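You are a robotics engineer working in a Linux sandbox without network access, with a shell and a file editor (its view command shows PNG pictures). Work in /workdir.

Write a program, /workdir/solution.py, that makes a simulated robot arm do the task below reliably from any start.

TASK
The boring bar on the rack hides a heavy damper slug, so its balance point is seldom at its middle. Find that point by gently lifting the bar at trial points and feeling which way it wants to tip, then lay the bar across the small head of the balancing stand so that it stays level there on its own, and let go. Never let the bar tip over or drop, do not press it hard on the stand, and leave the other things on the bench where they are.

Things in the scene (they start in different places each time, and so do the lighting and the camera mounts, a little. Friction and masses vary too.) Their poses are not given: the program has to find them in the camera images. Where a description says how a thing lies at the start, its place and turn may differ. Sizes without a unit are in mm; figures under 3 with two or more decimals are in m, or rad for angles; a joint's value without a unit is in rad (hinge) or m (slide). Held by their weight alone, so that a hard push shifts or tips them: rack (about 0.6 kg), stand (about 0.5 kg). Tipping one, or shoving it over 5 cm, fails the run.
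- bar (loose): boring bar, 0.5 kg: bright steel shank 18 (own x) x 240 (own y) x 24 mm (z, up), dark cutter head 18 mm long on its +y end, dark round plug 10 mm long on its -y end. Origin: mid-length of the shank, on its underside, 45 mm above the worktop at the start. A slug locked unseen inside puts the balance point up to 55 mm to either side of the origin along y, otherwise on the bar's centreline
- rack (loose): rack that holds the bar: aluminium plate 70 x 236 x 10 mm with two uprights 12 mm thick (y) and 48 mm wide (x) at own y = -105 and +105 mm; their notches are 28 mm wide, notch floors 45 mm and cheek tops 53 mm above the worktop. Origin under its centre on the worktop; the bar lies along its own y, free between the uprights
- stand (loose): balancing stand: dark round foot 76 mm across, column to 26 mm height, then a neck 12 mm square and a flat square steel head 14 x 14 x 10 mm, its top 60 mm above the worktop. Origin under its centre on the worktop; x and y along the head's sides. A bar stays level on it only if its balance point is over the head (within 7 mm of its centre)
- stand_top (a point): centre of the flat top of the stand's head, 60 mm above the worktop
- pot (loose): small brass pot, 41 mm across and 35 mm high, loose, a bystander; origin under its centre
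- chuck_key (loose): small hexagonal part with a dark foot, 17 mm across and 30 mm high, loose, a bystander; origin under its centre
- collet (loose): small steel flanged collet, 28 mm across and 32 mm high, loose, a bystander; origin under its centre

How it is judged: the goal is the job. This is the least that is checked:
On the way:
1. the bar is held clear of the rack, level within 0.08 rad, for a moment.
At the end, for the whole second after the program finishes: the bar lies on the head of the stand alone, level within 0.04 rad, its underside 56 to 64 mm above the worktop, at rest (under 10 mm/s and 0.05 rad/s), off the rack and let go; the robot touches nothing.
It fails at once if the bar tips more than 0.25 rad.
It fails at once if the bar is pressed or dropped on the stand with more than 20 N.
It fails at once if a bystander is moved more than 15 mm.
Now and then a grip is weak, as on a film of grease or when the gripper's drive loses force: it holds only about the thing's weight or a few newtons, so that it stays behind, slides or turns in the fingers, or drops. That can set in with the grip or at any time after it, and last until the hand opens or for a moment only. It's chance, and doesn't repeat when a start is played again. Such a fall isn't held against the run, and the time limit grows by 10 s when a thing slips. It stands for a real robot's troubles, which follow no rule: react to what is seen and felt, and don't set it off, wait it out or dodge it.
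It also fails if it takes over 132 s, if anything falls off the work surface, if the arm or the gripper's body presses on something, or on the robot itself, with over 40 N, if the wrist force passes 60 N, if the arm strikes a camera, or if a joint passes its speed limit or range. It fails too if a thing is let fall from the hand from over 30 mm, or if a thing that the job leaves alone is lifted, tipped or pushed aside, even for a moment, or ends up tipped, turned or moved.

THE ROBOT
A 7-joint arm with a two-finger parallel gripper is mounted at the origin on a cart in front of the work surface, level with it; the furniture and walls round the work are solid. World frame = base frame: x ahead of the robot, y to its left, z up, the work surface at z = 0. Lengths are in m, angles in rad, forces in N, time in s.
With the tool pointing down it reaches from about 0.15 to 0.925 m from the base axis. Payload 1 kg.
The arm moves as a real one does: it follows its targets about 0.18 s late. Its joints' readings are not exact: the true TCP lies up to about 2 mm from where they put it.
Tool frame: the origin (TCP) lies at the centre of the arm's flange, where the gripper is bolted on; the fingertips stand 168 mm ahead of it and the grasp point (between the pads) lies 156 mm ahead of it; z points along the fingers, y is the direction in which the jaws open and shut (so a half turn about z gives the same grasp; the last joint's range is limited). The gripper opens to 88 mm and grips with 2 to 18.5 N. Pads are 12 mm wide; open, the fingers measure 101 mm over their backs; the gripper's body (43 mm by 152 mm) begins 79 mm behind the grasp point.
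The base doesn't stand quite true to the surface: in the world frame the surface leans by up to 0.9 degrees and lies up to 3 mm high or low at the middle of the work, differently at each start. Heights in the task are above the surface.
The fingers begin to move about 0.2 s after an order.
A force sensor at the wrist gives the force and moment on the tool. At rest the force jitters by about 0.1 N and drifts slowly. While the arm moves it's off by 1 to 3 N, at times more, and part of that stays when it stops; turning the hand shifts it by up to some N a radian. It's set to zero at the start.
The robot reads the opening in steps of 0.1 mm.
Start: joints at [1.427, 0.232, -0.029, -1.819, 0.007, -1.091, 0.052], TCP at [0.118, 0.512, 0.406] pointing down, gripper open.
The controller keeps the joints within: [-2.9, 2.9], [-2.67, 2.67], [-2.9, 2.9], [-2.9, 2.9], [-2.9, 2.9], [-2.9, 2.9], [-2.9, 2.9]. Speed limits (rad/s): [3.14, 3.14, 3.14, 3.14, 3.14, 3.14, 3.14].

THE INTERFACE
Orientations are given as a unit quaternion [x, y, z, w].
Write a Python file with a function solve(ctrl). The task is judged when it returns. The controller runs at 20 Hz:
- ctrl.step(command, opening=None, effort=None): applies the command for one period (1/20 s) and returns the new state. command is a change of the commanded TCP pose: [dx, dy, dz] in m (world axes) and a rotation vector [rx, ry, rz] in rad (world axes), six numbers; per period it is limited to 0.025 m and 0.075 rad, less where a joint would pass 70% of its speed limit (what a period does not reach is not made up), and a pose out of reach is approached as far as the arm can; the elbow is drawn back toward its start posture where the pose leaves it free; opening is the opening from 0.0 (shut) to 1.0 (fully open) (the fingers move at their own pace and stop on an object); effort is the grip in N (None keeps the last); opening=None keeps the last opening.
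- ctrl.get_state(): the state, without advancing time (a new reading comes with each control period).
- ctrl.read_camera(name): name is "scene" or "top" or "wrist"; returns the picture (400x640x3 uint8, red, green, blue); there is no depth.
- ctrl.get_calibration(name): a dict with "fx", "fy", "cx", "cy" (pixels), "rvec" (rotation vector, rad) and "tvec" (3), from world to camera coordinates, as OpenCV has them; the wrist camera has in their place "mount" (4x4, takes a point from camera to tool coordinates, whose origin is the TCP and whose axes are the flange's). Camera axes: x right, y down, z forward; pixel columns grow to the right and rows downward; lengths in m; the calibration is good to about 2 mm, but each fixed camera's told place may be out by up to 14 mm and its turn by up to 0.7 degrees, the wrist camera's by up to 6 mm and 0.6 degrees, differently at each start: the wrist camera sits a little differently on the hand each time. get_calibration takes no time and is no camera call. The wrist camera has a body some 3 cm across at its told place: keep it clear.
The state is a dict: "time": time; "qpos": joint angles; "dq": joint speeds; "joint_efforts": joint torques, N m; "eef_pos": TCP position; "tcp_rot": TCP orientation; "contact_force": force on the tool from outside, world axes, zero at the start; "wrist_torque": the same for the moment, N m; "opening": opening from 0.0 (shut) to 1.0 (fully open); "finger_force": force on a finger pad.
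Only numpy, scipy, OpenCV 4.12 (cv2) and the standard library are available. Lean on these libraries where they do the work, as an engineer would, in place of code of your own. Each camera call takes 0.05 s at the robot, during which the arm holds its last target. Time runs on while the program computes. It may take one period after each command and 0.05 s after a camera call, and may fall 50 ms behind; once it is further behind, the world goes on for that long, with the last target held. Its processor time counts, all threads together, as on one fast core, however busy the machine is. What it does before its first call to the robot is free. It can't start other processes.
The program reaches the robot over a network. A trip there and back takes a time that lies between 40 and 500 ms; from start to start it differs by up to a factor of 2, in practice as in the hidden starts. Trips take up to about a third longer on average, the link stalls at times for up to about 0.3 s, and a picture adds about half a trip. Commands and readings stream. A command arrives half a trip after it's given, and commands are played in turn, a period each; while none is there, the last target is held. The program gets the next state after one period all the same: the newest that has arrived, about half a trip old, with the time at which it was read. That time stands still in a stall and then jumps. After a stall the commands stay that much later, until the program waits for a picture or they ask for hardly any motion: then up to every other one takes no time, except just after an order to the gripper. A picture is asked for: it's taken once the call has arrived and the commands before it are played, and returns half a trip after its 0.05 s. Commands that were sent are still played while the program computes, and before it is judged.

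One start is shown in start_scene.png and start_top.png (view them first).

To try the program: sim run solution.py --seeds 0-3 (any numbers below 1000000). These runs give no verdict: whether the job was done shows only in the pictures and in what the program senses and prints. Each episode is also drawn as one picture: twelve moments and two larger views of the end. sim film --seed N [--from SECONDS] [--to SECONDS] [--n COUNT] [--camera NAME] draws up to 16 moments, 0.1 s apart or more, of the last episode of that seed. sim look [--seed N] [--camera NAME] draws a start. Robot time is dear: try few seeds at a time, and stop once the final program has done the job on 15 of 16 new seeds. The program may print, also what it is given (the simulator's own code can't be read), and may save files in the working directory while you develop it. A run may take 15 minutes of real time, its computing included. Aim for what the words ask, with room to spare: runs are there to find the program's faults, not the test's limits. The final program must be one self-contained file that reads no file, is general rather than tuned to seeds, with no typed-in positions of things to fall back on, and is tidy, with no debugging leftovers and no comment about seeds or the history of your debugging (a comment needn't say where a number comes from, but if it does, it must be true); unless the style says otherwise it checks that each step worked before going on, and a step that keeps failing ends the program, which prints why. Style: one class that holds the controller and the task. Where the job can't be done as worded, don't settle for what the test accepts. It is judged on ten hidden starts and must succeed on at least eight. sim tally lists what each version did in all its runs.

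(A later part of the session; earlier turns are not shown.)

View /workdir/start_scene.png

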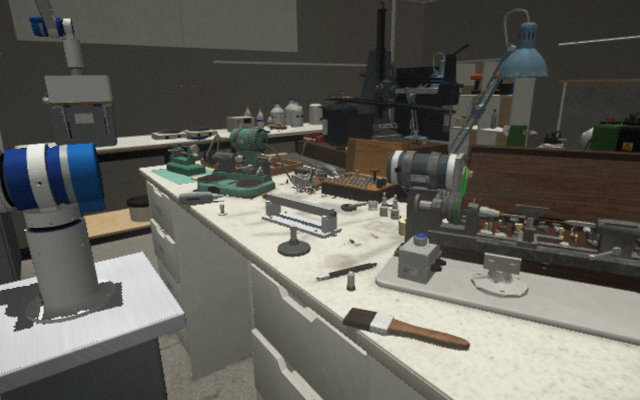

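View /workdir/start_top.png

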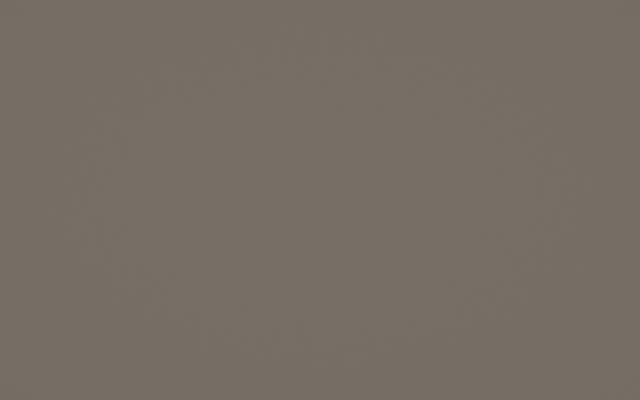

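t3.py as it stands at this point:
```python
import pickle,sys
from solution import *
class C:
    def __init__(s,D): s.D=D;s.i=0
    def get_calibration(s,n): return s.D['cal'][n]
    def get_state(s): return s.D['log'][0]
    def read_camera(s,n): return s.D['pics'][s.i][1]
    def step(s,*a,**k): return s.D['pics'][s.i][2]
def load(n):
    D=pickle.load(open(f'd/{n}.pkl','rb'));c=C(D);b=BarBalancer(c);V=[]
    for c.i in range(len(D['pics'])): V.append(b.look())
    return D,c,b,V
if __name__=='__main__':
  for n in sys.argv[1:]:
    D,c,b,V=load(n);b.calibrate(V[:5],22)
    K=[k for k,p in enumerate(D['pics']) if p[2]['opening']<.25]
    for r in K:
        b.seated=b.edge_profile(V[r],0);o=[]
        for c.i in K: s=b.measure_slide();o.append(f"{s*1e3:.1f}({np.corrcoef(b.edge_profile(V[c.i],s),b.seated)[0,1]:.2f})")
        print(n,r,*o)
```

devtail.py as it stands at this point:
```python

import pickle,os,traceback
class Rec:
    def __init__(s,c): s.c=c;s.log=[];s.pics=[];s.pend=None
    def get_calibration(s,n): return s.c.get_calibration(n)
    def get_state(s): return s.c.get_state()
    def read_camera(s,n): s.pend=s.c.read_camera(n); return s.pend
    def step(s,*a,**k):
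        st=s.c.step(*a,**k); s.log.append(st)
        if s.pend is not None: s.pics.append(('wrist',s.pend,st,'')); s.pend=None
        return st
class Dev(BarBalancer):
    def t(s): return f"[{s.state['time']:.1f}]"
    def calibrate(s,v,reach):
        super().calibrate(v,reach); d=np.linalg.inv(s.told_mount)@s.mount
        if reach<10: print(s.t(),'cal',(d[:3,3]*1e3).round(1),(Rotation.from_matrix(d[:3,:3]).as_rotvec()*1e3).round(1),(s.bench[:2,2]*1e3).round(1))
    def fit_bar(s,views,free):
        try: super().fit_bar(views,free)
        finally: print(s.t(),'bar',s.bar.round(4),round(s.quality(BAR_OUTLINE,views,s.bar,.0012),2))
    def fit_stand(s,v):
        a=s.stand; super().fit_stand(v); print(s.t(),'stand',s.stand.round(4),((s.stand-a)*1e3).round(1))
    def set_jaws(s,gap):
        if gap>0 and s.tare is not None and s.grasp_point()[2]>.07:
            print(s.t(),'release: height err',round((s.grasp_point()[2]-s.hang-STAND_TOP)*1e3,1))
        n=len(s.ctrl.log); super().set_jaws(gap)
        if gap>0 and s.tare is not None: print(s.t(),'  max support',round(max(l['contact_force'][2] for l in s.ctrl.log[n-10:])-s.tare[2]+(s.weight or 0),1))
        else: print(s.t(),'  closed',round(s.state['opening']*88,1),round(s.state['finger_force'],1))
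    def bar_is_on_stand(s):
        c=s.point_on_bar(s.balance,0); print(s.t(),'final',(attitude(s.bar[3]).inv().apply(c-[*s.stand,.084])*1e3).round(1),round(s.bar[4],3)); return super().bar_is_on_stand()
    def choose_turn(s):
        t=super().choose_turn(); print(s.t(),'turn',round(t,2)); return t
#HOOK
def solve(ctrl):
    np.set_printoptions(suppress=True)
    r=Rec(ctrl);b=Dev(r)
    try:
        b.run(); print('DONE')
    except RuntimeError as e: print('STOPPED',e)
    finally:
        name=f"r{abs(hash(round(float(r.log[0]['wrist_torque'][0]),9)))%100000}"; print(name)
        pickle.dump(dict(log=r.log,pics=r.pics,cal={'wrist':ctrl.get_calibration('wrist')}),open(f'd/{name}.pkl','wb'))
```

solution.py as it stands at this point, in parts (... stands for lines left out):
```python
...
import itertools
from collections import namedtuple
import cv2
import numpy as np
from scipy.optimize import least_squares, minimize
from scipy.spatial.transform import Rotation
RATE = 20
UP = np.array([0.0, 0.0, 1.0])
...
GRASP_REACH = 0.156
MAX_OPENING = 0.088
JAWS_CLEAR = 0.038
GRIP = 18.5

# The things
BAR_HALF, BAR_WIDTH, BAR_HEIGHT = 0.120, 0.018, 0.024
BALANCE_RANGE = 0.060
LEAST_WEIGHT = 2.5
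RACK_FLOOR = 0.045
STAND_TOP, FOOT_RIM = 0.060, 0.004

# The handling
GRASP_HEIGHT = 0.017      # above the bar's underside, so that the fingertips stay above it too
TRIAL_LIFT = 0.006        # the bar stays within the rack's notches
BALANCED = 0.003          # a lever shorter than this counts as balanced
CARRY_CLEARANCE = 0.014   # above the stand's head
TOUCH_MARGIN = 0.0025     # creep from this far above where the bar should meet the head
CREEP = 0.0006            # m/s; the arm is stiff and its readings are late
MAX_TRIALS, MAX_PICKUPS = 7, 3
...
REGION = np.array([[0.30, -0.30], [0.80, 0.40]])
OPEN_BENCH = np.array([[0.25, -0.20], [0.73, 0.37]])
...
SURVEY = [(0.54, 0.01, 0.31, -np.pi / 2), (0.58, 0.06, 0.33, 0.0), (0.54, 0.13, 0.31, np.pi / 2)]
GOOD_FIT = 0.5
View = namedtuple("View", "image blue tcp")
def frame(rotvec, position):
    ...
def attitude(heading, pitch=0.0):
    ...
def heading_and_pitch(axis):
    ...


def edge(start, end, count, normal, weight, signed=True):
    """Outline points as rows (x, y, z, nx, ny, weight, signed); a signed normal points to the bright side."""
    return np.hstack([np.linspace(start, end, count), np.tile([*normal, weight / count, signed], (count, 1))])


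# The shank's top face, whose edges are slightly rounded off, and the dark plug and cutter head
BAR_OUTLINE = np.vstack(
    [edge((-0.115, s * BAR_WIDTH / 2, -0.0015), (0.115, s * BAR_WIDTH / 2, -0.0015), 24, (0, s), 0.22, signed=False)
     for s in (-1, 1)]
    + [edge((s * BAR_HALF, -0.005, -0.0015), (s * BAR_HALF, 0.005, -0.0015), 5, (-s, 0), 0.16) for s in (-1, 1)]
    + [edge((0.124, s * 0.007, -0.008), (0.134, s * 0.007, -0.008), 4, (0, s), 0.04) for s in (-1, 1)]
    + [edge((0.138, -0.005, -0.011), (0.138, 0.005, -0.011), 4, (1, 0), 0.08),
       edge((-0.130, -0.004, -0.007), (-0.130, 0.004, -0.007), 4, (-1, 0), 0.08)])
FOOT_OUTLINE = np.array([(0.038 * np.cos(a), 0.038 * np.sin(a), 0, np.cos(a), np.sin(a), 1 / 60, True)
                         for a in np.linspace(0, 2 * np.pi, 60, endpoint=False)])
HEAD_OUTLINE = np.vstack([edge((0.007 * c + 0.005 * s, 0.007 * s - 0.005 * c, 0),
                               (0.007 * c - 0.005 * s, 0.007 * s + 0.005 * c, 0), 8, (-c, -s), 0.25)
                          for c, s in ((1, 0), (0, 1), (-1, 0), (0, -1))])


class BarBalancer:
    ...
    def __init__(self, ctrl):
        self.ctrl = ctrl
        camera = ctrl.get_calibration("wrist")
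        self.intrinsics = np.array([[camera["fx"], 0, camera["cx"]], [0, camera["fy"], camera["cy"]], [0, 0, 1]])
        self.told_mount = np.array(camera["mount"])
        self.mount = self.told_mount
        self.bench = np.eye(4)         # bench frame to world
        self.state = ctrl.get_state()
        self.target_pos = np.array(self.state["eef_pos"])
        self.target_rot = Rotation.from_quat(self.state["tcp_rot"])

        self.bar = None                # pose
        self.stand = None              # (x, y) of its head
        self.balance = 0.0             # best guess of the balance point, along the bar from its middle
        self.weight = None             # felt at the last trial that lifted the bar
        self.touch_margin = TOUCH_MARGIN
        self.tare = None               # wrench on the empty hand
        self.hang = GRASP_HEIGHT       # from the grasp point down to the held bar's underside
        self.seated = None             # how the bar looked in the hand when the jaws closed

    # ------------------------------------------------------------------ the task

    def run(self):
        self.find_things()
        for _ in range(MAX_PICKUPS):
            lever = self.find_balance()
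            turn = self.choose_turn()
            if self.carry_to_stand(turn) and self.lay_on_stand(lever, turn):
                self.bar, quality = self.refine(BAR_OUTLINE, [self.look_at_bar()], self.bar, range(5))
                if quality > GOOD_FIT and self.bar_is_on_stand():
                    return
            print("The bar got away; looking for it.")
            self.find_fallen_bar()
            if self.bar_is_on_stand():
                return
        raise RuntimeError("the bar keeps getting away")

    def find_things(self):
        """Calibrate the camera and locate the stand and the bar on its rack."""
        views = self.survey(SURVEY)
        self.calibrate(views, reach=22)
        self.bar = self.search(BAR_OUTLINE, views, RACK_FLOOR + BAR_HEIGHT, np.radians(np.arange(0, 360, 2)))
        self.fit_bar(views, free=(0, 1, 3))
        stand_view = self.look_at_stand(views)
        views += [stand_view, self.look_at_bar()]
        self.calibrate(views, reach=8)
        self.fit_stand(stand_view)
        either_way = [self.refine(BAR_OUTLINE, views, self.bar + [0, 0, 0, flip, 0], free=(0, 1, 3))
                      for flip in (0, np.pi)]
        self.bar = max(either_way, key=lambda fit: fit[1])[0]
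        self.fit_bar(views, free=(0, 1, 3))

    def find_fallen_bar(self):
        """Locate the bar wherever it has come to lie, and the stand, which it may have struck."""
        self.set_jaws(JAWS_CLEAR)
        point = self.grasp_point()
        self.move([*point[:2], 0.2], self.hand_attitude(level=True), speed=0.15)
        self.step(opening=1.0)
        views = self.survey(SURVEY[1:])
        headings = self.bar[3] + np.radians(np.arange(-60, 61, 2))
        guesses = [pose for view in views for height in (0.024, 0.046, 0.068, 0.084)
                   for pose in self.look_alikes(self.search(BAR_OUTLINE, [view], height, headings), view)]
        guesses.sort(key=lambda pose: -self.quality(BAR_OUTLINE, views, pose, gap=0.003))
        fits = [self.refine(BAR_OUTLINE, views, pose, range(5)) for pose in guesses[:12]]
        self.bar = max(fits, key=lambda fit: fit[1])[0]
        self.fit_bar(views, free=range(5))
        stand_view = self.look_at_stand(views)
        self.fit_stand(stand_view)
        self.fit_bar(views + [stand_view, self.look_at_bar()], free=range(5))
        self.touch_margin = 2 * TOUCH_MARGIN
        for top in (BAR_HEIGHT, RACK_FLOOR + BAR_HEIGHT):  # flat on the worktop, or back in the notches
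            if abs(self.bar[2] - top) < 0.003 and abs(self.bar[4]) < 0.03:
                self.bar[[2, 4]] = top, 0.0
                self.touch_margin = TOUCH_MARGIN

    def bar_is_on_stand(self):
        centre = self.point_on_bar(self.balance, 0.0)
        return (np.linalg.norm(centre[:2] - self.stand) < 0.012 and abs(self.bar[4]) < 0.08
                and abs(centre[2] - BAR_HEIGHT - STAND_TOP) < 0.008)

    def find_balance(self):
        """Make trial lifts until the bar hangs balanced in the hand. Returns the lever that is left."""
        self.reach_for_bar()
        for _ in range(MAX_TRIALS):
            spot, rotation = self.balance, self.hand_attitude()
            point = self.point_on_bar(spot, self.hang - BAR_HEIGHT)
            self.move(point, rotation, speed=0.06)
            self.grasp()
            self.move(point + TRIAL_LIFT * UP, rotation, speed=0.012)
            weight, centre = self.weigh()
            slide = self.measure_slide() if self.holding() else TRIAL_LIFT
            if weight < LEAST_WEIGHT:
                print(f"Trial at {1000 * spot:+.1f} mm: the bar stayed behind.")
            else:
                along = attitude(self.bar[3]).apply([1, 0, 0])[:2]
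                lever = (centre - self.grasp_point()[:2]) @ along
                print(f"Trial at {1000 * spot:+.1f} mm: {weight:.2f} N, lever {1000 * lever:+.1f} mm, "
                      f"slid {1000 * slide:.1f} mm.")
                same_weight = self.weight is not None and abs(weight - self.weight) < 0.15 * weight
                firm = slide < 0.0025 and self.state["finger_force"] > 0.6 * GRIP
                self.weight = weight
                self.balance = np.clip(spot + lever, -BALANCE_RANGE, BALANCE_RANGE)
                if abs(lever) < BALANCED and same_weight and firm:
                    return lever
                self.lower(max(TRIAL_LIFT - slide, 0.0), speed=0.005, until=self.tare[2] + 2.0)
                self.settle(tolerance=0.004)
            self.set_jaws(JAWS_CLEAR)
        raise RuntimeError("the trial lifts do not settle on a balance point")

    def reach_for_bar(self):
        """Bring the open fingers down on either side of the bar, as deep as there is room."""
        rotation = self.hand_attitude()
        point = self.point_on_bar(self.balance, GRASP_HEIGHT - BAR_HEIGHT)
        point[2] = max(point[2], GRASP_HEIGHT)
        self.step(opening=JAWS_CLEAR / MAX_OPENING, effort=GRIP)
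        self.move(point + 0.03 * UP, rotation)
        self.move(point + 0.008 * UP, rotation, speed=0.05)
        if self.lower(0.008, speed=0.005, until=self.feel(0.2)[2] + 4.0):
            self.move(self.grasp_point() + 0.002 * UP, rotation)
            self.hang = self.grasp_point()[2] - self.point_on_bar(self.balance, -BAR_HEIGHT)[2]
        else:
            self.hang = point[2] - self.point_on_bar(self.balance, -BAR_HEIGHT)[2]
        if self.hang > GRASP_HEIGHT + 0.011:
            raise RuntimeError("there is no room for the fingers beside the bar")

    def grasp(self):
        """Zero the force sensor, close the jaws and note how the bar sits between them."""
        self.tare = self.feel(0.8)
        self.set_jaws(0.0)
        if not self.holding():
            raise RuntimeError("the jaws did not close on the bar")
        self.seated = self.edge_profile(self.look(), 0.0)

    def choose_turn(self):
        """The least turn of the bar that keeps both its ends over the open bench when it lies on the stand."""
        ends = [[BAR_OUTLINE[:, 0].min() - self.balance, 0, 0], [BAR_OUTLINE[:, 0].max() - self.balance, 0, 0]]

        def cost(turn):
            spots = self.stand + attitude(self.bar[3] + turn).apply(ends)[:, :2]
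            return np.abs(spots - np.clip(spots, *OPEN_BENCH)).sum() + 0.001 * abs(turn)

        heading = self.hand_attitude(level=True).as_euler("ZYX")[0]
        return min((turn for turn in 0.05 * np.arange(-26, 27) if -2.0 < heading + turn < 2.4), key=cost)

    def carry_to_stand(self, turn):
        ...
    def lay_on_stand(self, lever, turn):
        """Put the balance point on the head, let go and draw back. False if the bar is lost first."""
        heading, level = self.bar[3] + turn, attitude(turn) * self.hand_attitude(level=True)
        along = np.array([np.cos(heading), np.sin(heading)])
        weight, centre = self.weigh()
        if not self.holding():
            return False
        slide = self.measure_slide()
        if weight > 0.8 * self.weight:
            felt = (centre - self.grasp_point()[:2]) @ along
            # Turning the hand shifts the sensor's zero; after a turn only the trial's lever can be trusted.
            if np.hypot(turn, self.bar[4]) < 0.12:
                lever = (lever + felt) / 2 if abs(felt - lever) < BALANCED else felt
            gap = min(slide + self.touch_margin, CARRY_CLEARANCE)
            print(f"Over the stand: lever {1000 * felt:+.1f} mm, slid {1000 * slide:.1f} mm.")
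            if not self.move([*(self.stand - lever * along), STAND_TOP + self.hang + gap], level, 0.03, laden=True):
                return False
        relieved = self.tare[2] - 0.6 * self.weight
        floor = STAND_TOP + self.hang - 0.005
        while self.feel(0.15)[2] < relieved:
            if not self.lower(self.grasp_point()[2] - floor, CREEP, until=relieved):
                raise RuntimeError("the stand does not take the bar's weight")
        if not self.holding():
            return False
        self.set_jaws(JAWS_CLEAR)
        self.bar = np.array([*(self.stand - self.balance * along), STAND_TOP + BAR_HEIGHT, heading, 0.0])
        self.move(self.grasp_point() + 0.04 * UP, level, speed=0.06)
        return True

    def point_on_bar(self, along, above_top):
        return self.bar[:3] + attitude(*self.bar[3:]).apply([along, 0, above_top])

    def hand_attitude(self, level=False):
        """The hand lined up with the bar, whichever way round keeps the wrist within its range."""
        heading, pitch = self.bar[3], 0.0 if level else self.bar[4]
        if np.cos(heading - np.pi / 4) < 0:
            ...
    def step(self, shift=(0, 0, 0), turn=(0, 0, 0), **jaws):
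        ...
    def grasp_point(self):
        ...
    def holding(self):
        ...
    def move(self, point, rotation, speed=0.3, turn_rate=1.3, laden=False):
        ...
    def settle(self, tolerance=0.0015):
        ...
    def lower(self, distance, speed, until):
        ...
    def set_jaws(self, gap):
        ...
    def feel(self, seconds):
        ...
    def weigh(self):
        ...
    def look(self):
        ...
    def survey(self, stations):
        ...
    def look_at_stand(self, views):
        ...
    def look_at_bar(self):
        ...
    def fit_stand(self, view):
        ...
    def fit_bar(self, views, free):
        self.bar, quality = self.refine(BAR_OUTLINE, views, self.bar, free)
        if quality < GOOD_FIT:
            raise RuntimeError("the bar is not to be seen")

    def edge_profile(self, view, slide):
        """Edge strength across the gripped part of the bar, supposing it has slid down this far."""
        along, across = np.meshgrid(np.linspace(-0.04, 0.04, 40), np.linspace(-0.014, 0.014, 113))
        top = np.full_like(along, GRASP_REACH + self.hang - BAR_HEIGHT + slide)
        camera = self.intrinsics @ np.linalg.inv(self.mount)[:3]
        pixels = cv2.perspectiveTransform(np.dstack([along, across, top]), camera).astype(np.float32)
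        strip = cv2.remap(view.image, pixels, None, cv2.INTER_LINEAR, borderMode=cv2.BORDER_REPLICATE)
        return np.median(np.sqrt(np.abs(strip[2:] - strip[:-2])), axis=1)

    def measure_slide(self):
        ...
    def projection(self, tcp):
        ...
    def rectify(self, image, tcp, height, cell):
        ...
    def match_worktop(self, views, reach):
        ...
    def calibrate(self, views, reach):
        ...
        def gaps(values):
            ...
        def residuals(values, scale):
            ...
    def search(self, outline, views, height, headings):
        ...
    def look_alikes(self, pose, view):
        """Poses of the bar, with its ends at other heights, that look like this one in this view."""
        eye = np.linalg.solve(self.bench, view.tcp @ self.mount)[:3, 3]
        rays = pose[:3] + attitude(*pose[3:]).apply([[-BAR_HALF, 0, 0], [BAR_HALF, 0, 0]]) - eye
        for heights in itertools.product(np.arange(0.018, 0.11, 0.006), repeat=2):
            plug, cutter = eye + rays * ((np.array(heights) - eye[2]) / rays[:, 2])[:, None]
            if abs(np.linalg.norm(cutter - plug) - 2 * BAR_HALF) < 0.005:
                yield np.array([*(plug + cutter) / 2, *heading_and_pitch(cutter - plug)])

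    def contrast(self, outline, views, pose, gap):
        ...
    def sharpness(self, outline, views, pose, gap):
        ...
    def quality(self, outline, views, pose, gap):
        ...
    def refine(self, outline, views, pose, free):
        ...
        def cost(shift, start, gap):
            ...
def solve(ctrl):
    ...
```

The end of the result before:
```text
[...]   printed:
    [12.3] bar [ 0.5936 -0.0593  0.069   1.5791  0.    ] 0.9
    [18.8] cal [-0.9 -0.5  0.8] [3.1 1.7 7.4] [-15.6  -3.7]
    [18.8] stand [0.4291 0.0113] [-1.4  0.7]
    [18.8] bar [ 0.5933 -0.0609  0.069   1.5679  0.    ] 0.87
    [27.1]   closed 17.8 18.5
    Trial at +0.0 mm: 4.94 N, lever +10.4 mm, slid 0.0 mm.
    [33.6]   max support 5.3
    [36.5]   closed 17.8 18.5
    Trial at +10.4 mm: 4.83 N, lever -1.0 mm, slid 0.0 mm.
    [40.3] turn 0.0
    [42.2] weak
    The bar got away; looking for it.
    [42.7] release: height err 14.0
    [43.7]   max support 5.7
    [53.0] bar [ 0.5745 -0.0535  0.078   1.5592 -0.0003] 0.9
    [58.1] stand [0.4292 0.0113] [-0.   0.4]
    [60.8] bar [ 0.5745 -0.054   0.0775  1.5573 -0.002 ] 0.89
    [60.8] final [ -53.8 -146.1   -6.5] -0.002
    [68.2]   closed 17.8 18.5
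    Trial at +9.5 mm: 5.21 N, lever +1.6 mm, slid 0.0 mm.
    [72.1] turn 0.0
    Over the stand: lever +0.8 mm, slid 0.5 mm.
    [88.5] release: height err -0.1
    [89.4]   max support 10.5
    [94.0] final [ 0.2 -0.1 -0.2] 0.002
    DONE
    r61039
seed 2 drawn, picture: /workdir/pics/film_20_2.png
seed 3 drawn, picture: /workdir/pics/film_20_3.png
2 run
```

```bash
cd /workdir; cat > t6.py <<'E'
from t3 import *
def draw(b,im,view,ol,pose,sc):
    P=attitude(*pose[3:]).apply(ol[:,:3])+pose[:3]
    for p in cv2.perspectiveTransform(P[None],b.projection(view.tcp))[0]: cv2.circle(im,tuple(int(round(a)) for a in (p+.5)*sc-.5),1,(0,0,255),-1)
if __name__=='__main__':
  D,c,b,V=load('r55861');b.calibrate(V[:5],22);I=[]
  for k in range(-4,0):
    im=cv2.resize(D['pics'][k][1][...,::-1],None,fx=2,fy=2,interpolation=cv2.INTER_CUBIC);draw(b,im,V[k],BAR_OUTLINE,np.array([0.5652,0.0485,0.058,1.5336,-0.0413]),2);I.append(im[:,150:1110])
  cv2.imwrite('m.png',np.vstack([np.hstack(I[:2]),np.hstack(I[2:])]))
  for l in D['log'][-130::4]: print(round(l['time'],2),l['eef_pos'].round(4),l['contact_force'].round(1))
E
python3 t6.py
```

View /workdir/m.png

```text
60.73 [0.5463 0.0856 0.3651] [-0.1  0.1 -0. ]
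60.92 [0.5463 0.0857 0.3651] [-0.1  0.   0. ]
61.14 [0.5473 0.0854 0.3608] [ 0.3 -0.   0.1]
61.31 [0.5501 0.081  0.3404] [ 0.1  0.5 -0.6]
61.54 [0.5566 0.0704 0.2966] [ 0.4 -0.1  0.2]
61.73 [0.5613 0.0632 0.2623] [-0.1  0.6  0.1]
61.94 [0.5641 0.0597 0.2422] [-0.1 -0.3 -0.3]
62.14 [0.5649 0.0594 0.2394] [ 0.2  0.2 -0.1]
62.33 [0.5649 0.0595 0.239 ] [ 0.2  0.3 -0. ]
62.54 [0.5649 0.0595 0.2387] [0.2 0.2 0.1]
62.74 [0.5649 0.0595 0.2385] [0.2 0.1 0.1]
62.94 [0.5649 0.0595 0.2385] [0.2 0.2 0.1]
63.13 [0.565  0.0595 0.2371] [0.3 0.1 0.5]
63.33 [0.565  0.0595 0.2307] [-0.1 -0.2 -0.3]
63.54 [0.5667 0.0594 0.229 ] [-8.2 -1.2 38.5]
63.7 [0.5674 0.0592 0.2288] [-13.2  -1.8  49.5]
63.94 [0.5678 0.059  0.2289] [-13.5  -1.8  50.8]
64.12 [0.5678 0.059  0.2289] [-13.6  -1.7  50.9]
64.32 [0.5678 0.059  0.2289] [-13.5  -1.6  50.9]
64.53 [0.5678 0.059  0.2289] [-13.5  -1.5  50.9]
64.72 [0.5678 0.0589 0.2288] [-13.5  -1.3  50.9]
64.93 [0.5678 0.059  0.2288] [-13.6  -1.3  50.9]
65.13 [0.5678 0.059  0.2288] [-13.7  -1.2  51. ]
65.33 [0.5678 0.059  0.2288] [-13.6  -1.1  50.9]
65.54 [0.5678 0.059  0.2288] [-13.7  -1.1  51. ]
65.73 [0.5678 0.059  0.2289] [-13.7  -1.   51. ]
65.9 [0.5678 0.059  0.2288] [-13.7  -1.   51. ]
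66.14 [0.5678 0.059  0.2289] [-13.7  -0.8  51. ]
66.34 [0.5678 0.059  0.2288] [-13.7  -0.8  51. ]
66.54 [0.5678 0.0589 0.2289] [-13.8  -0.7  51. ]
66.74 [0.5678 0.059  0.2288] [-13.7  -0.7  51. ]
66.94 [0.5678 0.0589 0.2289] [-13.8  -0.6  51. ]
67.13 [0.5678 0.0589 0.2289] [-13.7  -0.6  50.9]
```

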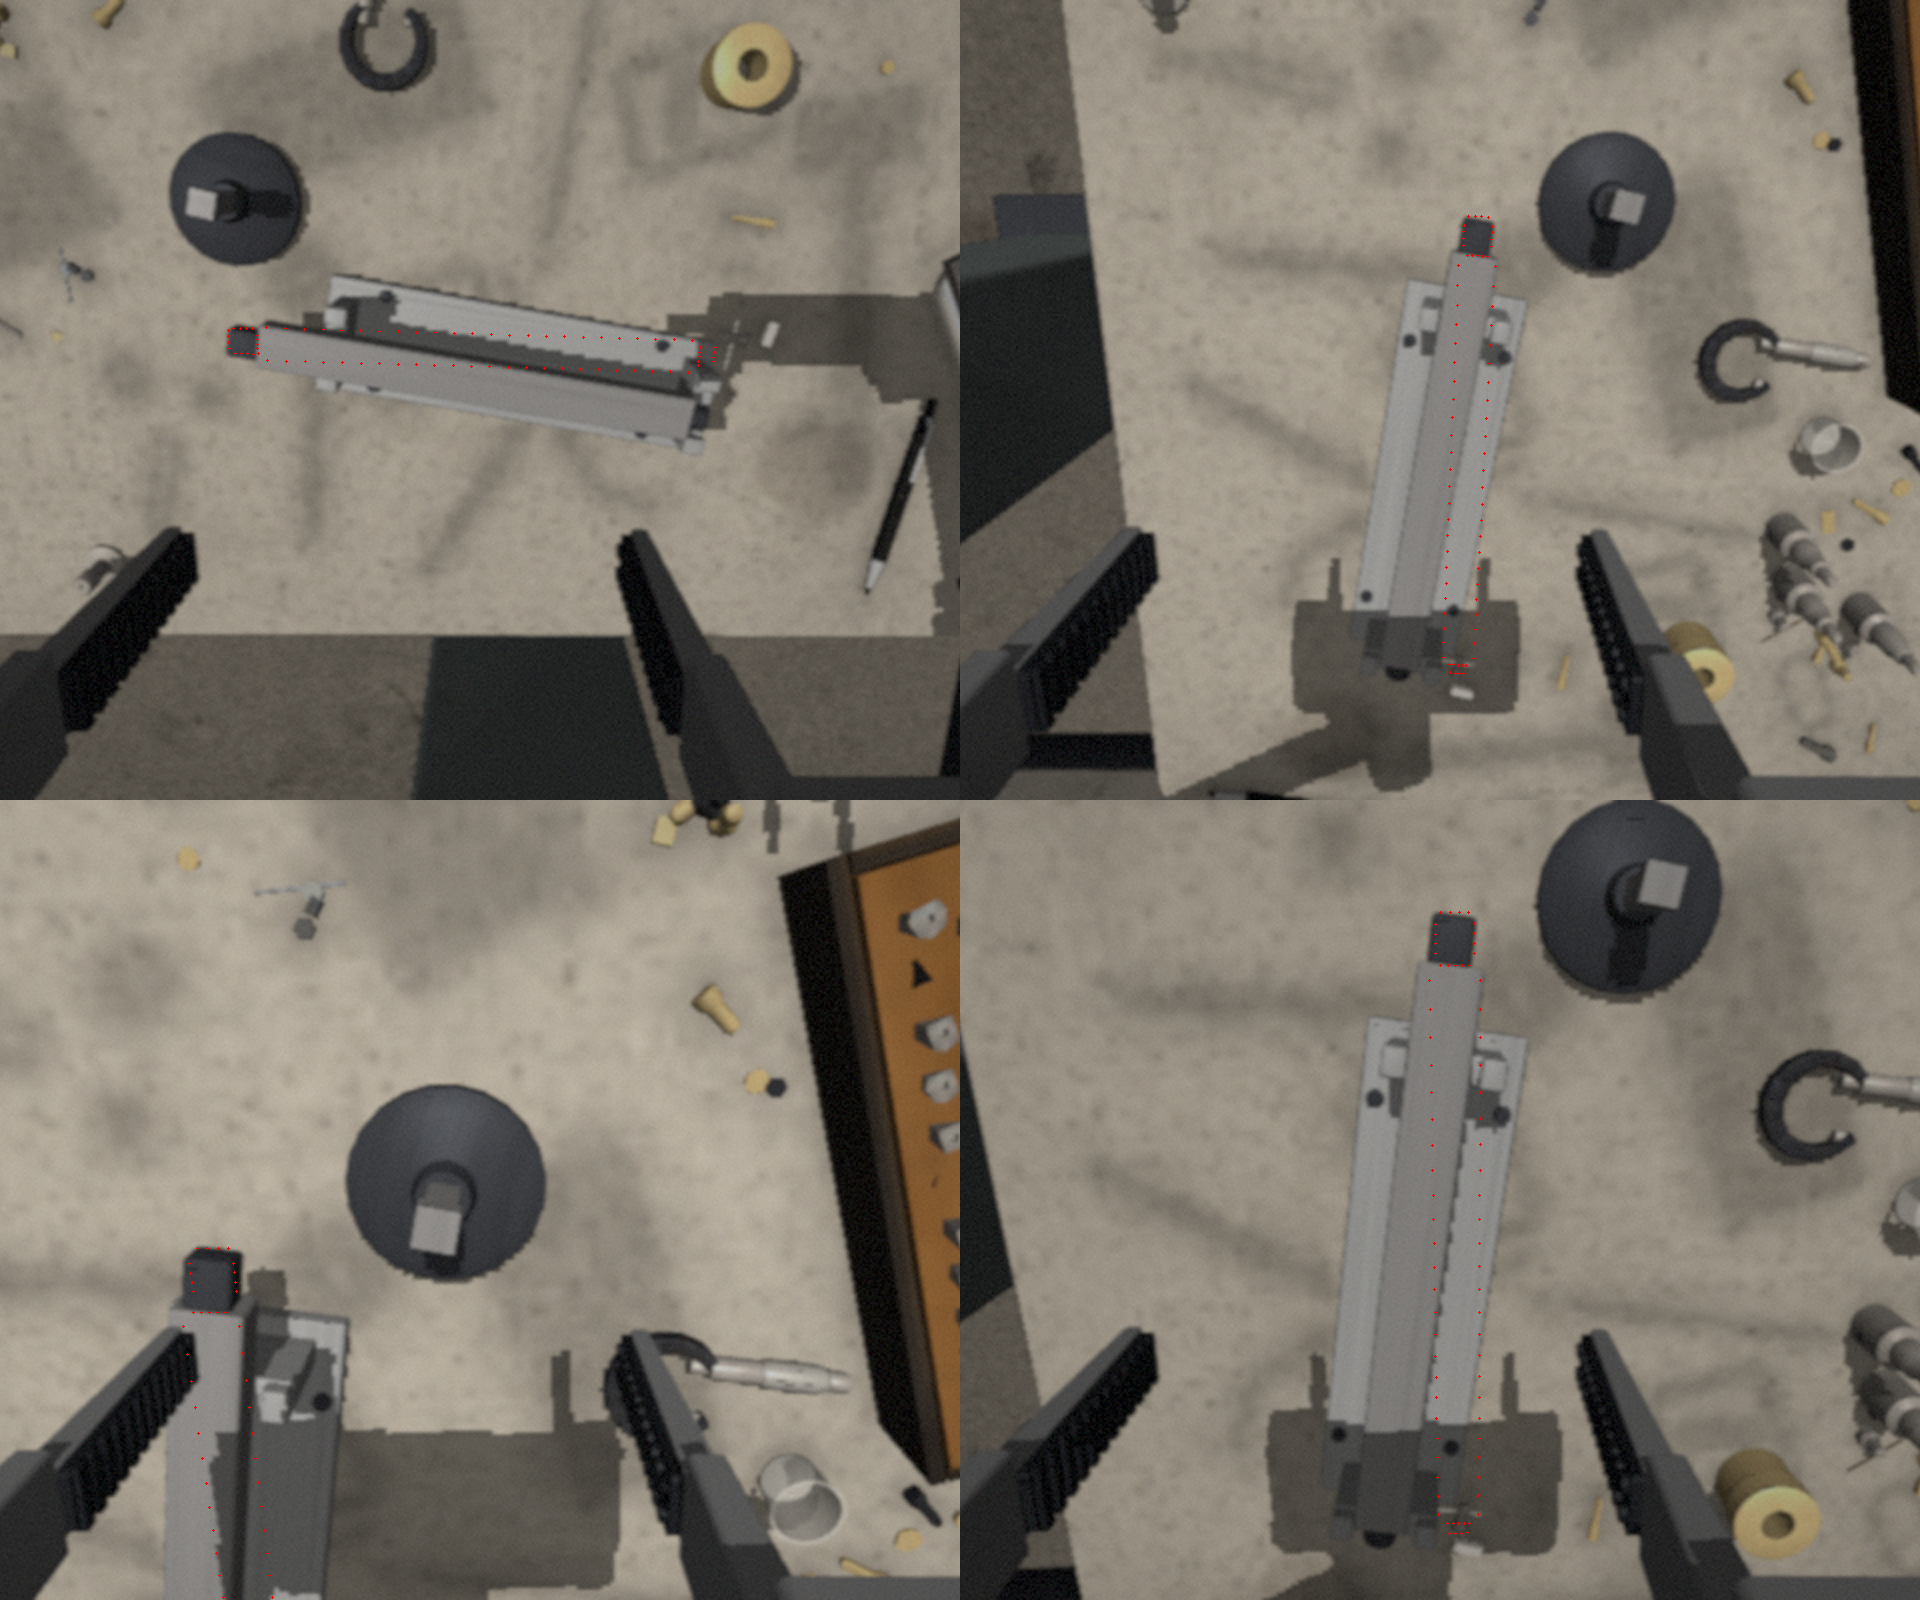

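```bash
cd /workdir; python3 - <<'E'
s=open('solution.py').read()
def rep(a,b,n=1):
    global s
    assert s.count(a)==n,(a,s.count(a))
    s=s.replace(a,b)
a=s.index("# The shank's top face, whose");b=s.index('FOOT_OUTLINE =')
s=s[:a]+'''def bar_outline(width, depth):
    """The shank's top face, whose edges are slightly rounded off, and the dark plug and cutter head."""
    rim, middle = -0.0015, -depth / 2
    parts = [edge((CUTTER_END, -0.005, middle), (CUTTER_END, 0.005, middle), 4, (1, 0), 0.08),
             edge((PLUG_END, -0.004, middle + 0.005), (PLUG_END, 0.004, middle + 0.005), 4, (-1, 0), 0.08)]
    for s in (-1, 1):
        side, cutter_side = s * width / 2, s * (width / 2 - 0.002)
        parts += [edge((-0.115, side, rim), (0.115, side, rim), 24, (0, s), 0.22, signed=False),
                  edge((s * BAR_HALF, -0.005, rim), (s * BAR_HALF, 0.005, rim), 5, (-s, 0), 0.16),
                  edge((0.124, cutter_side, -0.008), (0.134, cutter_side, -0.008), 4, (0, s), 0.04)]
    return np.vstack(parts)


# The bar's outline by its depth from top to underside: upright, or rolled onto its side by a fall
BAR_OUTLINES = {BAR_HEIGHT: bar_outline(BAR_WIDTH, BAR_HEIGHT), BAR_WIDTH: bar_outline(BAR_HEIGHT, BAR_WIDTH)}
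'''+s[b:]
rep("BALANCE_RANGE = 0.060","PLUG_END, CUTTER_END = -0.130, 0.138\nBALANCE_RANGE = 0.060")
a=s.index('    def run(self)');b=s.index('    def find_balance(')
s=s[:a]+'''    def run(self):
        self.find_things()
        for pickup in range(MAX_PICKUPS):
            self.reach_for_bar(warily=pickup > 0)
            lever = self.find_balance()
            turn = self.choose_turn()
            if self.carry_to_stand(turn) and self.lay_on_stand(lever, turn):
                self.bar, quality = self.refine(BAR_OUTLINES[self.depth], [self.look_at_bar()], self.bar, range(5))
                if quality > GOOD_FIT and self.bar_is_on_stand():
                    return
            print("The bar got away; looking for it.")
            self.find_fallen_bar()
            if self.bar_is_on_stand():
                return
        raise RuntimeError("the bar keeps getting away")

    def find_things(self):
        """Calibrate the camera and locate the stand and the bar on its rack."""
        outline, on_rack = BAR_OUTLINES[self.depth], (0, 1, 3)
        views = self.survey(SURVEY)
        self.calibrate(views, reach=22)
        self.bar = self.search(outline, views, RACK_FLOOR + BAR_HEIGHT, np.radians(np.arange(0, 360, 2)))
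        self.fit_bar(views, on_rack)
        stand_view = self.look_at_stand(views)
        views += [stand_view, self.look_at_bar()]
        self.calibrate(views, reach=8)
        self.fit_stand(stand_view)
        either_way = [self.refine(outline, views, self.bar + [0, 0, 0, flip, 0], on_rack) for flip in (0, np.pi)]
        self.bar = max(either_way, key=lambda fit: fit[1])[0]
        self.fit_bar(views, on_rack)

    def find_fallen_bar(self):
        """Locate the bar wherever it has come to lie, and the stand, which it may have struck."""
        heading = self.target_rot.as_euler("ZYX")[0]
        self.set_jaws(JAWS_CLEAR)
        self.move([*self.grasp_point()[:2], 0.2], attitude(heading), speed=0.15)
        self.step(opening=1.0)
        if np.cos(heading - self.bar[3]) < 0:
            heading += np.pi
        views = self.survey(SURVEY[1:])
        guesses = self.guess_fallen_bar(views, heading)
        self.pick_best_guess(guesses, views)
        stand_view = self.look_at_stand(views)
        self.fit_stand(stand_view)
        views += [stand_view, self.look_at_bar()]
        self.pick_best_guess(guesses, views)
        if self.depth != BAR_HEIGHT:
            print("The bar has rolled onto its side. The hand cannot right it and will balance it as it lies.")
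        self.touch_margin = 2 * TOUCH_MARGIN
        for support in (0.0, RACK_FLOOR):  # flat on the worktop, or back in the notches
            if abs(self.bar[2] - self.depth - support) < 0.003 and abs(self.bar[4]) < 0.03:
                self.bar[[2, 4]] = support + self.depth, 0.0
                self.touch_margin = TOUCH_MARGIN

    def guess_fallen_bar(self, views, heading):
        """(depth, pose) of the likeliest ways in which the bar lies, turned roughly to this heading."""
        headings = heading + np.radians(np.arange(-44, 45, 2))
        guesses = []
        for (depth, outline), view, height in itertools.product(BAR_OUTLINES.items(), views, (0.024, 0.05, 0.075)):
            poses = self.look_alikes(self.search(outline, [view], height, headings), view)
            guesses.append((depth, max(poses, key=lambda pose: self.quality(outline, views, pose, gap=0.003))))
        return guesses

    def pick_best_guess(self, guesses, views):
        fits = [(depth, *self.refine(BAR_OUTLINES[depth], views, pose, range(5))) for depth, pose in guesses]
        self.depth, self.bar, _ = max(fits, key=lambda fit: fit[2])
        self.fit_bar(views, range(5))

    def bar_is_on_stand(self):
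        centre = self.point_on_bar(self.balance, 0.0)
        return (np.linalg.norm(centre[:2] - self.stand) < 0.012 and abs(centre[2] - STAND_TOP) < 0.008
                and abs(self.bar[4]) < 0.08)

    def reach_for_bar(self, warily):
        """Bring the open fingers down beside the bar. Warily: feel the way, and go only as deep as there is room."""
        rotation = self.hand_attitude()
        underside = self.point_on_bar(self.balance, 0.0)[2]
        point = self.point_on_bar(self.balance, GRASP_HEIGHT - min(underside, 0.0))
        above = self.depth + 0.001  # the fingertips are still over the bar's top
        self.step(opening=JAWS_CLEAR / MAX_OPENING, effort=GRIP)
        self.move(point + above * UP, rotation, speed=0.2)
        if not warily:
            self.move(point, rotation, speed=0.04)
        elif self.lower(above, speed=0.0035, until=self.feel(0.2)[2] + 3.0):
            self.move(self.grasp_point() + 0.004 * UP, rotation)
        self.hang = self.grasp_point()[2] - underside
        if self.hang > self.depth + 0.006:
            raise RuntimeError("there is no room for the fingers beside the bar")

'''+s[b:]
a=s.index('    def reach_for_bar(self):');b=s.index('    def grasp(self)')
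s=s[:a]+s[b:]
rep('''        self.reach_for_bar()
''','')
rep("self.point_on_bar(spot, self.hang - BAR_HEIGHT)","self.point_on_bar(spot, self.hang)")
rep('''    def point_on_bar(self, along, above_top):
        return self.bar[:3] + attitude(*self.bar[3:]).apply([along, 0, above_top])''','''    def point_on_bar(self, along, above_underside):
        return self.bar[:3] + attitude(*self.bar[3:]).apply([along, 0, above_underside - self.depth])''')
rep("[[BAR_OUTLINE[:, 0].min() - self.balance, 0, 0], [BAR_OUTLINE[:, 0].max() - self.balance, 0, 0]]","[[end - self.balance, 0, 0] for end in (PLUG_END, CUTTER_END)]")
rep("-2.0 < heading + turn < 2.4","-0.75 < heading + turn < 2.3")
rep("STAND_TOP + BAR_HEIGHT, heading","STAND_TOP + self.depth, heading")
rep("self.refine(BAR_OUTLINE, views, self.bar, free)","self.refine(BAR_OUTLINES[self.depth], views, self.bar, free)")
rep("self.hang - BAR_HEIGHT + slide","self.hang - self.depth + slide")
rep("np.linspace(-0.014, 0.014, 113)","np.linspace(-0.016, 0.016, 129)")
rep("        self.stand = None ","        self.depth = BAR_HEIGHT        # from its top to its underside\n        self.stand = None ")
rep("np.arange(0.018, 0.11, 0.006)","np.arange(0.018, 0.11, 0.007)")
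open('solution.py','w').write(s)
for f in('devtail.py','hook2.py'):
    t=open(f).read().replace('BAR_OUTLINE,','BAR_OUTLINES[s.depth],').replace('[*s.stand,.084]','[*s.stand,.06]');open(f,'w').write(t)
E
grep -n "BAR_OUTLINE\b" solution.py; cat > t7.py <<'E'
from t3 import *
import time
np.set_printoptions(precision=4,suppress=True)
for n,k,h in (('r55861',9,1.39),('r61039',9,1.57),('r99396',12,1.53)):
    D,c,b,V=load(n);b.calibrate(V[:5],22);t=time.time()
    G=b.guess_fallen_bar(V[k:k+2],h)
    for W in(V[k:k+2],V[k:k+4]):
        b.pick_best_guess(G,W);print(n,b.depth,b.bar,time.time()-t,[(d,round(float(b.refine(BAR_OUTLINES[d],W,p,range(5))[1]),2)) for d,p in G])
E
python3 t7.py
```

```text
r55861 0.018 [ 0.5474  0.0504  0.0622  1.3972 -0.0107] 2.4601471424102783 [(0.024, 0.48), (0.024, 0.72), (0.024, 0.59), (0.024, 0.63), (0.024, 0.63), (0.024, 0.52), (0.018, 0.62), (0.018, 0.91), (0.018, 0.58), (0.018, 0.59), (0.018, 0.91), (0.018, 0.71)]
r55861 0.018 [ 0.5475  0.0505  0.0623  1.3953 -0.008 ] 3.374011278152466 [(0.024, 0.43), (0.024, 0.69), (0.024, 0.55), (0.024, 0.59), (0.024, 0.59), (0.024, 0.48), (0.018, 0.6), (0.018, 0.9), (0.018, 0.59), (0.018, 0.58), (0.018, 0.9), (0.018, 0.61)]
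r61039 0.024 [ 0.5745 -0.0535  0.0778  1.56   -0.0036] 2.3716089725494385 [(0.024, 0.47), (0.024, 0.46), (0.024, 0.9), (0.024, 0.32), (0.024, 0.49), (0.024, 0.52), (0.018, 0.46), (0.018, 0.51), (0.018, 0.78), (0.018, 0.44), (0.018, 0.39), (0.018, 0.55)]
r61039 0.024 [ 0.5745 -0.054   0.0769  1.5582 -0.0006] 3.2191219329833984 [(0.024, 0.34), (0.024, 0.33), (0.024, 0.89), (0.024, 0.27), (0.024, 0.43), (0.024, 0.48), (0.018, 0.34), (0.018, 0.32), (0.018, 0.78), (0.018, 0.36), (0.018, 0.36), (0.018, 0.51)]
r99396 0.024 [ 0.5462 -0.0207  0.0233  1.5221  0.0001] 2.3345024585723877 [(0.024, 0.87), (0.024, 0.68), (0.024, 0.53), (0.024, 0.87), (0.024, 0.6), (0.024, 0.43), (0.018, 0.84), (0.018, 0.64), (0.018, 0.52), (0.018, 0.84), (0.018, 0.51), (0.018, 0.37)]
r99396 0.024 [ 0.5463 -0.0209  0.0227  1.5248  0.0042] 3.2404518127441406 [(0.024, 0.87), (0.024, 0.55), (0.024, 0.37), (0.024, 0.87), (0.024, 0.53), (0.024, 0.33), (0.018, 0.82), (0.018, 0.53), (0.018, 0.44), (0.018, 0.82), (0.018, 0.52), (0.018, 0.33)]
```

```bash
cd /workdir; python3 - <<'E'
s=open('solution.py').read()
def rep(a,b,n=1):
    global s
    assert s.count(a)==n,(a,s.count(a))
    s=s.replace(a,b)
rep('''        self.seated = self.edge_profile(self.look(), 0.0)
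''','''        # The width between the jaws tells more surely than the pictures which way up the bar lies.
        depth = BAR_HEIGHT if self.state["opening"] * MAX_OPENING < (BAR_WIDTH + BAR_HEIGHT) / 2 else BAR_WIDTH
        self.hang, self.depth = self.hang + depth - self.depth, depth
        self.seated = self.edge_profile(self.look(), 0.0)
''')
rep('''        for (depth, outline), view, height in itertools.product(BAR_OUTLINES.items(), views, (0.024, 0.05, 0.075)):
            poses = self.look_alikes(self.search(outline, [view], height, headings), view)
''','''        # All views together suit a bar that lies level; one alone is more forgiving of a slope.
        subsets = [views] + [[view] for view in views]
        for (depth, outline), subset, height in itertools.product(BAR_OUTLINES.items(), subsets, (0.022, 0.05, 0.073)):
            poses = self.look_alikes(self.search(outline, subset, height, headings), subset[0])
''')
open('solution.py','w').write(s)
E
python3 t7.py; (cat solution.py; echo DIST=0.022; cat hook2.py) > droptest.py; sim run droptest.py --seeds 2; (cat solution.py; echo DIST=0.05; cat hook2.py) > droptest.py; sim run droptest.py --seeds 1,44,48
```

```text
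r55861 0.018 [ 0.5474  0.0504  0.0622  1.3972 -0.0107] 3.5027642250061035 [(0.024, 0.55), (0.024, 0.72), (0.024, 0.51), (0.024, 0.55), (0.024, 0.72), (0.024, 0.58), (0.024, 0.43), (0.024, 0.63), (0.024, 0.5), (0.018, 0.51), (0.018, 0.91), (0.018, 0.58), (0.018, 0.57), (0.018, 0.91), (0.018, 0.58), (0.018, 0.59), (0.018, 0.91), (0.018, 0.68)]
r55861 0.018 [ 0.5475  0.0505  0.0624  1.3944 -0.0074] 4.773998022079468 [(0.024, 0.44), (0.024, 0.69), (0.024, 0.48), (0.024, 0.44), (0.024, 0.69), (0.024, 0.55), (0.024, 0.44), (0.024, 0.59), (0.024, 0.51), (0.018, 0.41), (0.018, 0.9), (0.018, 0.58), (0.018, 0.52), (0.018, 0.9), (0.018, 0.6), (0.018, 0.58), (0.018, 0.9), (0.018, 0.49)]
r61039 0.024 [ 0.5745 -0.0535  0.0775  1.5599 -0.003 ] 3.6511969566345215 [(0.024, 0.45), (0.024, 0.64), (0.024, 0.9), (0.024, 0.46), (0.024, 0.46), (0.024, 0.9), (0.024, 0.3), (0.024, 0.49), (0.024, 0.69), (0.018, 0.54), (0.018, 0.71), (0.018, 0.78), (0.018, 0.55), (0.018, 0.51), (0.018, 0.78), (0.018, 0.44), (0.018, 0.39), (0.018, 0.54)]
r61039 0.024 [ 0.5745 -0.054   0.0769  1.5584 -0.0017] 4.984439849853516 [(0.024, 0.41), (0.024, 0.5), (0.024, 0.89), (0.024, 0.37), (0.024, 0.33), (0.024, 0.89), (0.024, 0.23), (0.024, 0.43), (0.024, 0.54), (0.018, 0.46), (0.018, 0.68), (0.018, 0.77), (0.018, 0.6), (0.018, 0.32), (0.018, 0.77), (0.018, 0.36), (0.018, 0.36), (0.018, 0.47)]
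r99396 0.024 [ 0.5462 -0.0207  0.0233  1.5226 -0.    ] 3.3510615825653076 [(0.024, 0.87), (0.024, 0.68), (0.024, 0.35), (0.024, 0.87), (0.024, 0.68), (0.024, 0.53), (0.024, 0.87), (0.024, 0.6), (0.024, 0.35), (0.018, 0.85), (0.018, 0.45), (0.018, 0.41), (0.018, 0.85), (0.018, 0.64), (0.018, 0.51), (0.018, 0.84), (0.018, 0.51), (0.018, 0.37)]
r99396 0.024 [ 0.5463 -0.0208  0.0229  1.525   0.0036] 4.67012095451355 [(0.024, 0.87), (0.024, 0.55), (0.024, 0.37), (0.024, 0.87), (0.024, 0.55), (0.024, 0.39), (0.024, 0.87), (0.024, 0.53), (0.024, 0.29), (0.018, 0.83), (0.018, 0.4), (0.018, 0.37), (0.018, 0.83), (0.018, 0.53), (0.018, 0.44), (0.018, 0.82), (0.018, 0.52), (0.018, 0.33)]
seed 2: ran (100.62 s, 5.18 s of it while the program computed)
  peaks (forces smoothed over 0.04 s; joint_speed as a share of its limit): {'wrist_N': 5.1, 'joint_speed': 0.37}
  printed:
    [12.2] bar [0.5449 0.0312 0.069  1.4041 0.    ] 0.67
    [18.7] cal [-1.  -5.1 -0.9] [ 0.4 -5.6 -0.5] [ -3.7 -10. ]
    [18.7] stand [0.643  0.1915] [2.6 1.3]
    [18.7] bar [0.5444 0.0287 0.069  1.3938 0.    ] 0.88
    [25.0]   closed 17.8 18.5
    Trial at +0.0 mm: the bar stayed behind.
    [29.6]   max support -0.1
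    [32.4]   closed 17.8 18.5
    Trial at +0.0 mm: 4.95 N, lever +19.5 mm, slid 0.0 mm.
    [39.3]   max support 5.1
    [42.2]   closed 17.8 18.5
    Trial at +19.5 mm: 4.76 N, lever -0.5 mm, slid 0.0 mm.
    [46.0] turn 0.0
    [47.9] weak
    The bar got away; looking for it.
    [48.4] release: height err 14.0
    [49.4]   max support 5.1
    [58.4] bar [ 0.5459  0.0506  0.063   1.3848 -0.0059] 0.9
    [64.2] stand [0.643  0.1915] [0.4 0.1]
    [67.0] bar [ 0.5457  0.0506  0.0621  1.386  -0.0019] 0.91
    The bar has rolled onto its side. The hand cannot right it and will balance it as it lies.
    [67.0] final [-137.5   69.7  -15. ] 0.0
    [77.5]   closed 23.8 18.5
    Trial at +19.0 mm: 5.20 N, lever +0.5 mm, slid 0.5 mm.
    [81.5] turn 0.0
    Over the stand: lever +1.2 mm, slid 0.5 mm.
    [93.8] release: height err -0.2
    [94.7]   max support 6.6
    [99.0] final [-0.3  0.1 -1.4] 0.009
    DONE
    r55861
seed 2 drawn, picture: /workdir/pics/film_21_2.png
1 run
seed 1: ran (119.22 s, 5.33 s of it while the program computed)
  peaks (forces smoothed over 0.04 s; joint_speed as a share of its limit): {'wrist_N': 4.93, 'joint_speed': 0.37}
  printed:
    [12.7] bar [ 0.6345 -0.0508  0.069   1.7101  0.    ] 0.79
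    [19.5] cal [ 3.5 -3.3  1.3] [ 2.9 -0.9  8.4] [11.8  1.7]
    [19.5] stand [0.5372 0.1181] [0.9 0.4]
    [19.5] bar [ 0.6345 -0.0517  0.069   1.7031  0.    ] 0.81
    [26.1]   closed 17.8 18.5
    Trial at +0.0 mm: 4.91 N, lever +32.0 mm, slid 0.5 mm.
    [32.9]   max support 5.7
    [36.2]   closed 17.8 18.5
    Trial at +32.0 mm: 4.91 N, lever +0.2 mm, slid 0.5 mm.
    [40.3] turn 0.0
    [42.4] weak
    The bar got away; looking for it.
    [43.0] release: height err 14.0
    [44.0]   max support 5.6
    [53.9] bar [ 0.5986 -0.0291  0.0298  1.8808 -0.0032] 0.79
    [60.2] stand [0.537  0.1181] [ 0.5 -0.3]
    [62.8] bar [ 0.5983 -0.0293  0.0296  1.877  -0.0026] 0.82
    The bar has rolled onto its side. The hand cannot right it and will balance it as it lies.
    [62.8] final [-126.8  -13.9  -48.3] -0.003
    [73.4]   closed 23.6 18.5
    Trial at +32.2 mm: 4.70 N, lever -6.0 mm, slid 0.0 mm.
    [80.3]   max support 5.1
    [83.0]   closed 23.6 18.5
    Trial at +26.3 mm: 4.94 N, lever +6.0 mm, slid 0.0 mm.
    [90.0]   max support 5.0
    [92.8]   closed 23.6 18.5
    Trial at +32.3 mm: 4.75 N, lever -2.8 mm, slid 0.5 mm.
    [96.9] turn 0.0
    Over the stand: lever +0.5 mm, slid 0.0 mm.
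    [112.1] release: height err 0.6
    [113.0]   max support 7.5
    [117.5] final [-4.1 -0.5 -2.1] 0.012
    DONE
    r90222
seed 44: stopped at 142.01 s: out of time (142.01 s, 8.83 s of it while the program computed)
  peaks (forces smoothed over 0.04 s; joint_speed as a share of its limit): {'wrist_N': 5.15, 'joint_speed': 0.37}
  printed:
    [11.9] bar [ 0.4438 -0.0584  0.069   1.4189  0.    ] 0.92
    [17.9] cal [ 3.7 -0.8  2.6] [ 9.6 -4.7  5.6] [-7.7 12.9]
    [17.9] stand [0.5335 0.1974] [1.8 1. ]
    [17.9] bar [ 0.4419 -0.058   0.069   1.4114  0.    ] 0.89
    [24.2]   closed 17.8 18.5
    Trial at +0.0 mm: 4.70 N, lever +38.7 mm, slid 0.0 mm.
    [30.1]   max support 4.7
    [33.2]   closed 17.8 18.5
    Trial at +38.7 mm: the bar stayed behind.
    [37.3]   max support 4.9
    [39.7]   closed 17.8 18.5
    Trial at +38.7 mm: 5.04 N, lever +6.2 mm, slid 0.0 mm.
    [45.6]   max support 5.2
    [48.1]   closed 17.8 18.5
    Trial at +44.9 mm: 4.92 N, lever +1.2 mm, slid 0.0 mm.
    [51.5] turn 0.0
    [53.6] weak
    The bar got away; looking for it.
    [54.2] release: height err 14.0
    [55.2]   max support 5.6
    [63.7] bar [ 0.4458 -0.0351  0.0502  1.4305 -0.1784] 0.97
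    [69.5] stand [0.534  0.1975] [1.1 0.2]
    [72.1] bar [ 0.4457 -0.0352  0.05    1.427  -0.1828] 0.91
    The bar has rolled onto its side. The hand cannot right it and will balance it as it lies.
    [72.1] final [-194.4   54.   -19.3] -0.183
    [82.2]   closed 23.6 18.5
    Trial at +46.1 mm: 5.13 N, lever +4.0 mm, slid 0.0 mm.
    [88.0]   max support 5.2
    [90.5]   closed 23.6 18.5
    Trial at +50.1 mm: 4.83 N, lever +1.1 mm, slid 0.5 mm.
    [93.8] turn 0.0
    Over the stand: lever -16.0 mm, slid 0.0 mm.
    [109.8] release: height err -0.3
    [110.5]   max support 5.9
    The bar got away; looking for it.
    [114.5] release: height err 151.3
    [115.4]   max support 4.9
    [123.1] bar [ 0.527   0.0207  0.0186  1.3101 -0.0018] 0.92
    [128.6] stand [0.5332 0.1973] [ 0.4 -0.1]
    [131.5] bar [0.5271 0.0205 0.0179 1.3074 0.0015] 0.87
    The bar has rolled onto its side. The hand cannot right it and will balance it as it lies.
    [131.5] final [-121.2  -40.2  -60. ] 0.0
    [141.7]   closed 23.6 18.5
    r90603
seed 48: ran (96.05 s, 5.34 s of it while the program computed)
  peaks (forces smoothed over 0.04 s; joint_speed as a share of its limit): {'wrist_N': 4.87, 'joint_speed': 0.36}
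  printed:
    [12.5] bar [0.5524 0.132  0.069  2.1115 0.    ] 0.73
    [18.9] cal [3.  3.4 0.4] [-7.8 -2.7  5.1] [-0.4  8.4]
    [18.9] stand [0.6666 0.2167] [2.8 2. ]
    [18.9] bar [0.554  0.1311 0.069  2.1102 0.    ] 0.85
    [25.4]   closed 17.8 18.5
    Trial at +0.0 mm: 5.05 N, lever -11.3 mm, slid 0.5 mm.
    [31.6]   max support 5.5
    [34.4]   closed 17.8 18.5
    Trial at -11.3 mm: 4.68 N, lever -1.3 mm, slid 1.0 mm.
    [38.0] turn 0.0
    [40.0] weak
    The bar got away; looking for it.
    [40.6] release: height err 14.0
    [41.5]   max support 5.4
    [51.3] bar [ 0.5993  0.1721  0.0242  2.1179 -0.0092] 0.89
    [57.2] stand [0.6665 0.2168] [0.3 0.3]
    [59.9] bar [ 0.5996  0.1718  0.0239  2.1173 -0.0072] 0.88
    [59.9] final [-16.3  80.5 -60. ] 0.0
    [72.5]   closed 17.8 18.5
    Trial at -12.6 mm: 4.59 N, lever +2.4 mm, slid 0.0 mm.
    [76.3] turn 0.0
    Over the stand: lever +1.4 mm, slid 0.0 mm.
    [89.2] release: height err -0.7
    [90.1]   max support 5.9
    [94.4] final [ 0.2  0.3 -2.3] 0.007
    DONE
    r32452
seed 1 drawn, picture: /workdir/pics/film_24_1.png
seed 44 drawn, picture: /workdir/pics/film_24_44.png
seed 48 drawn, picture: /workdir/pics/film_24_48.png
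3 run
```

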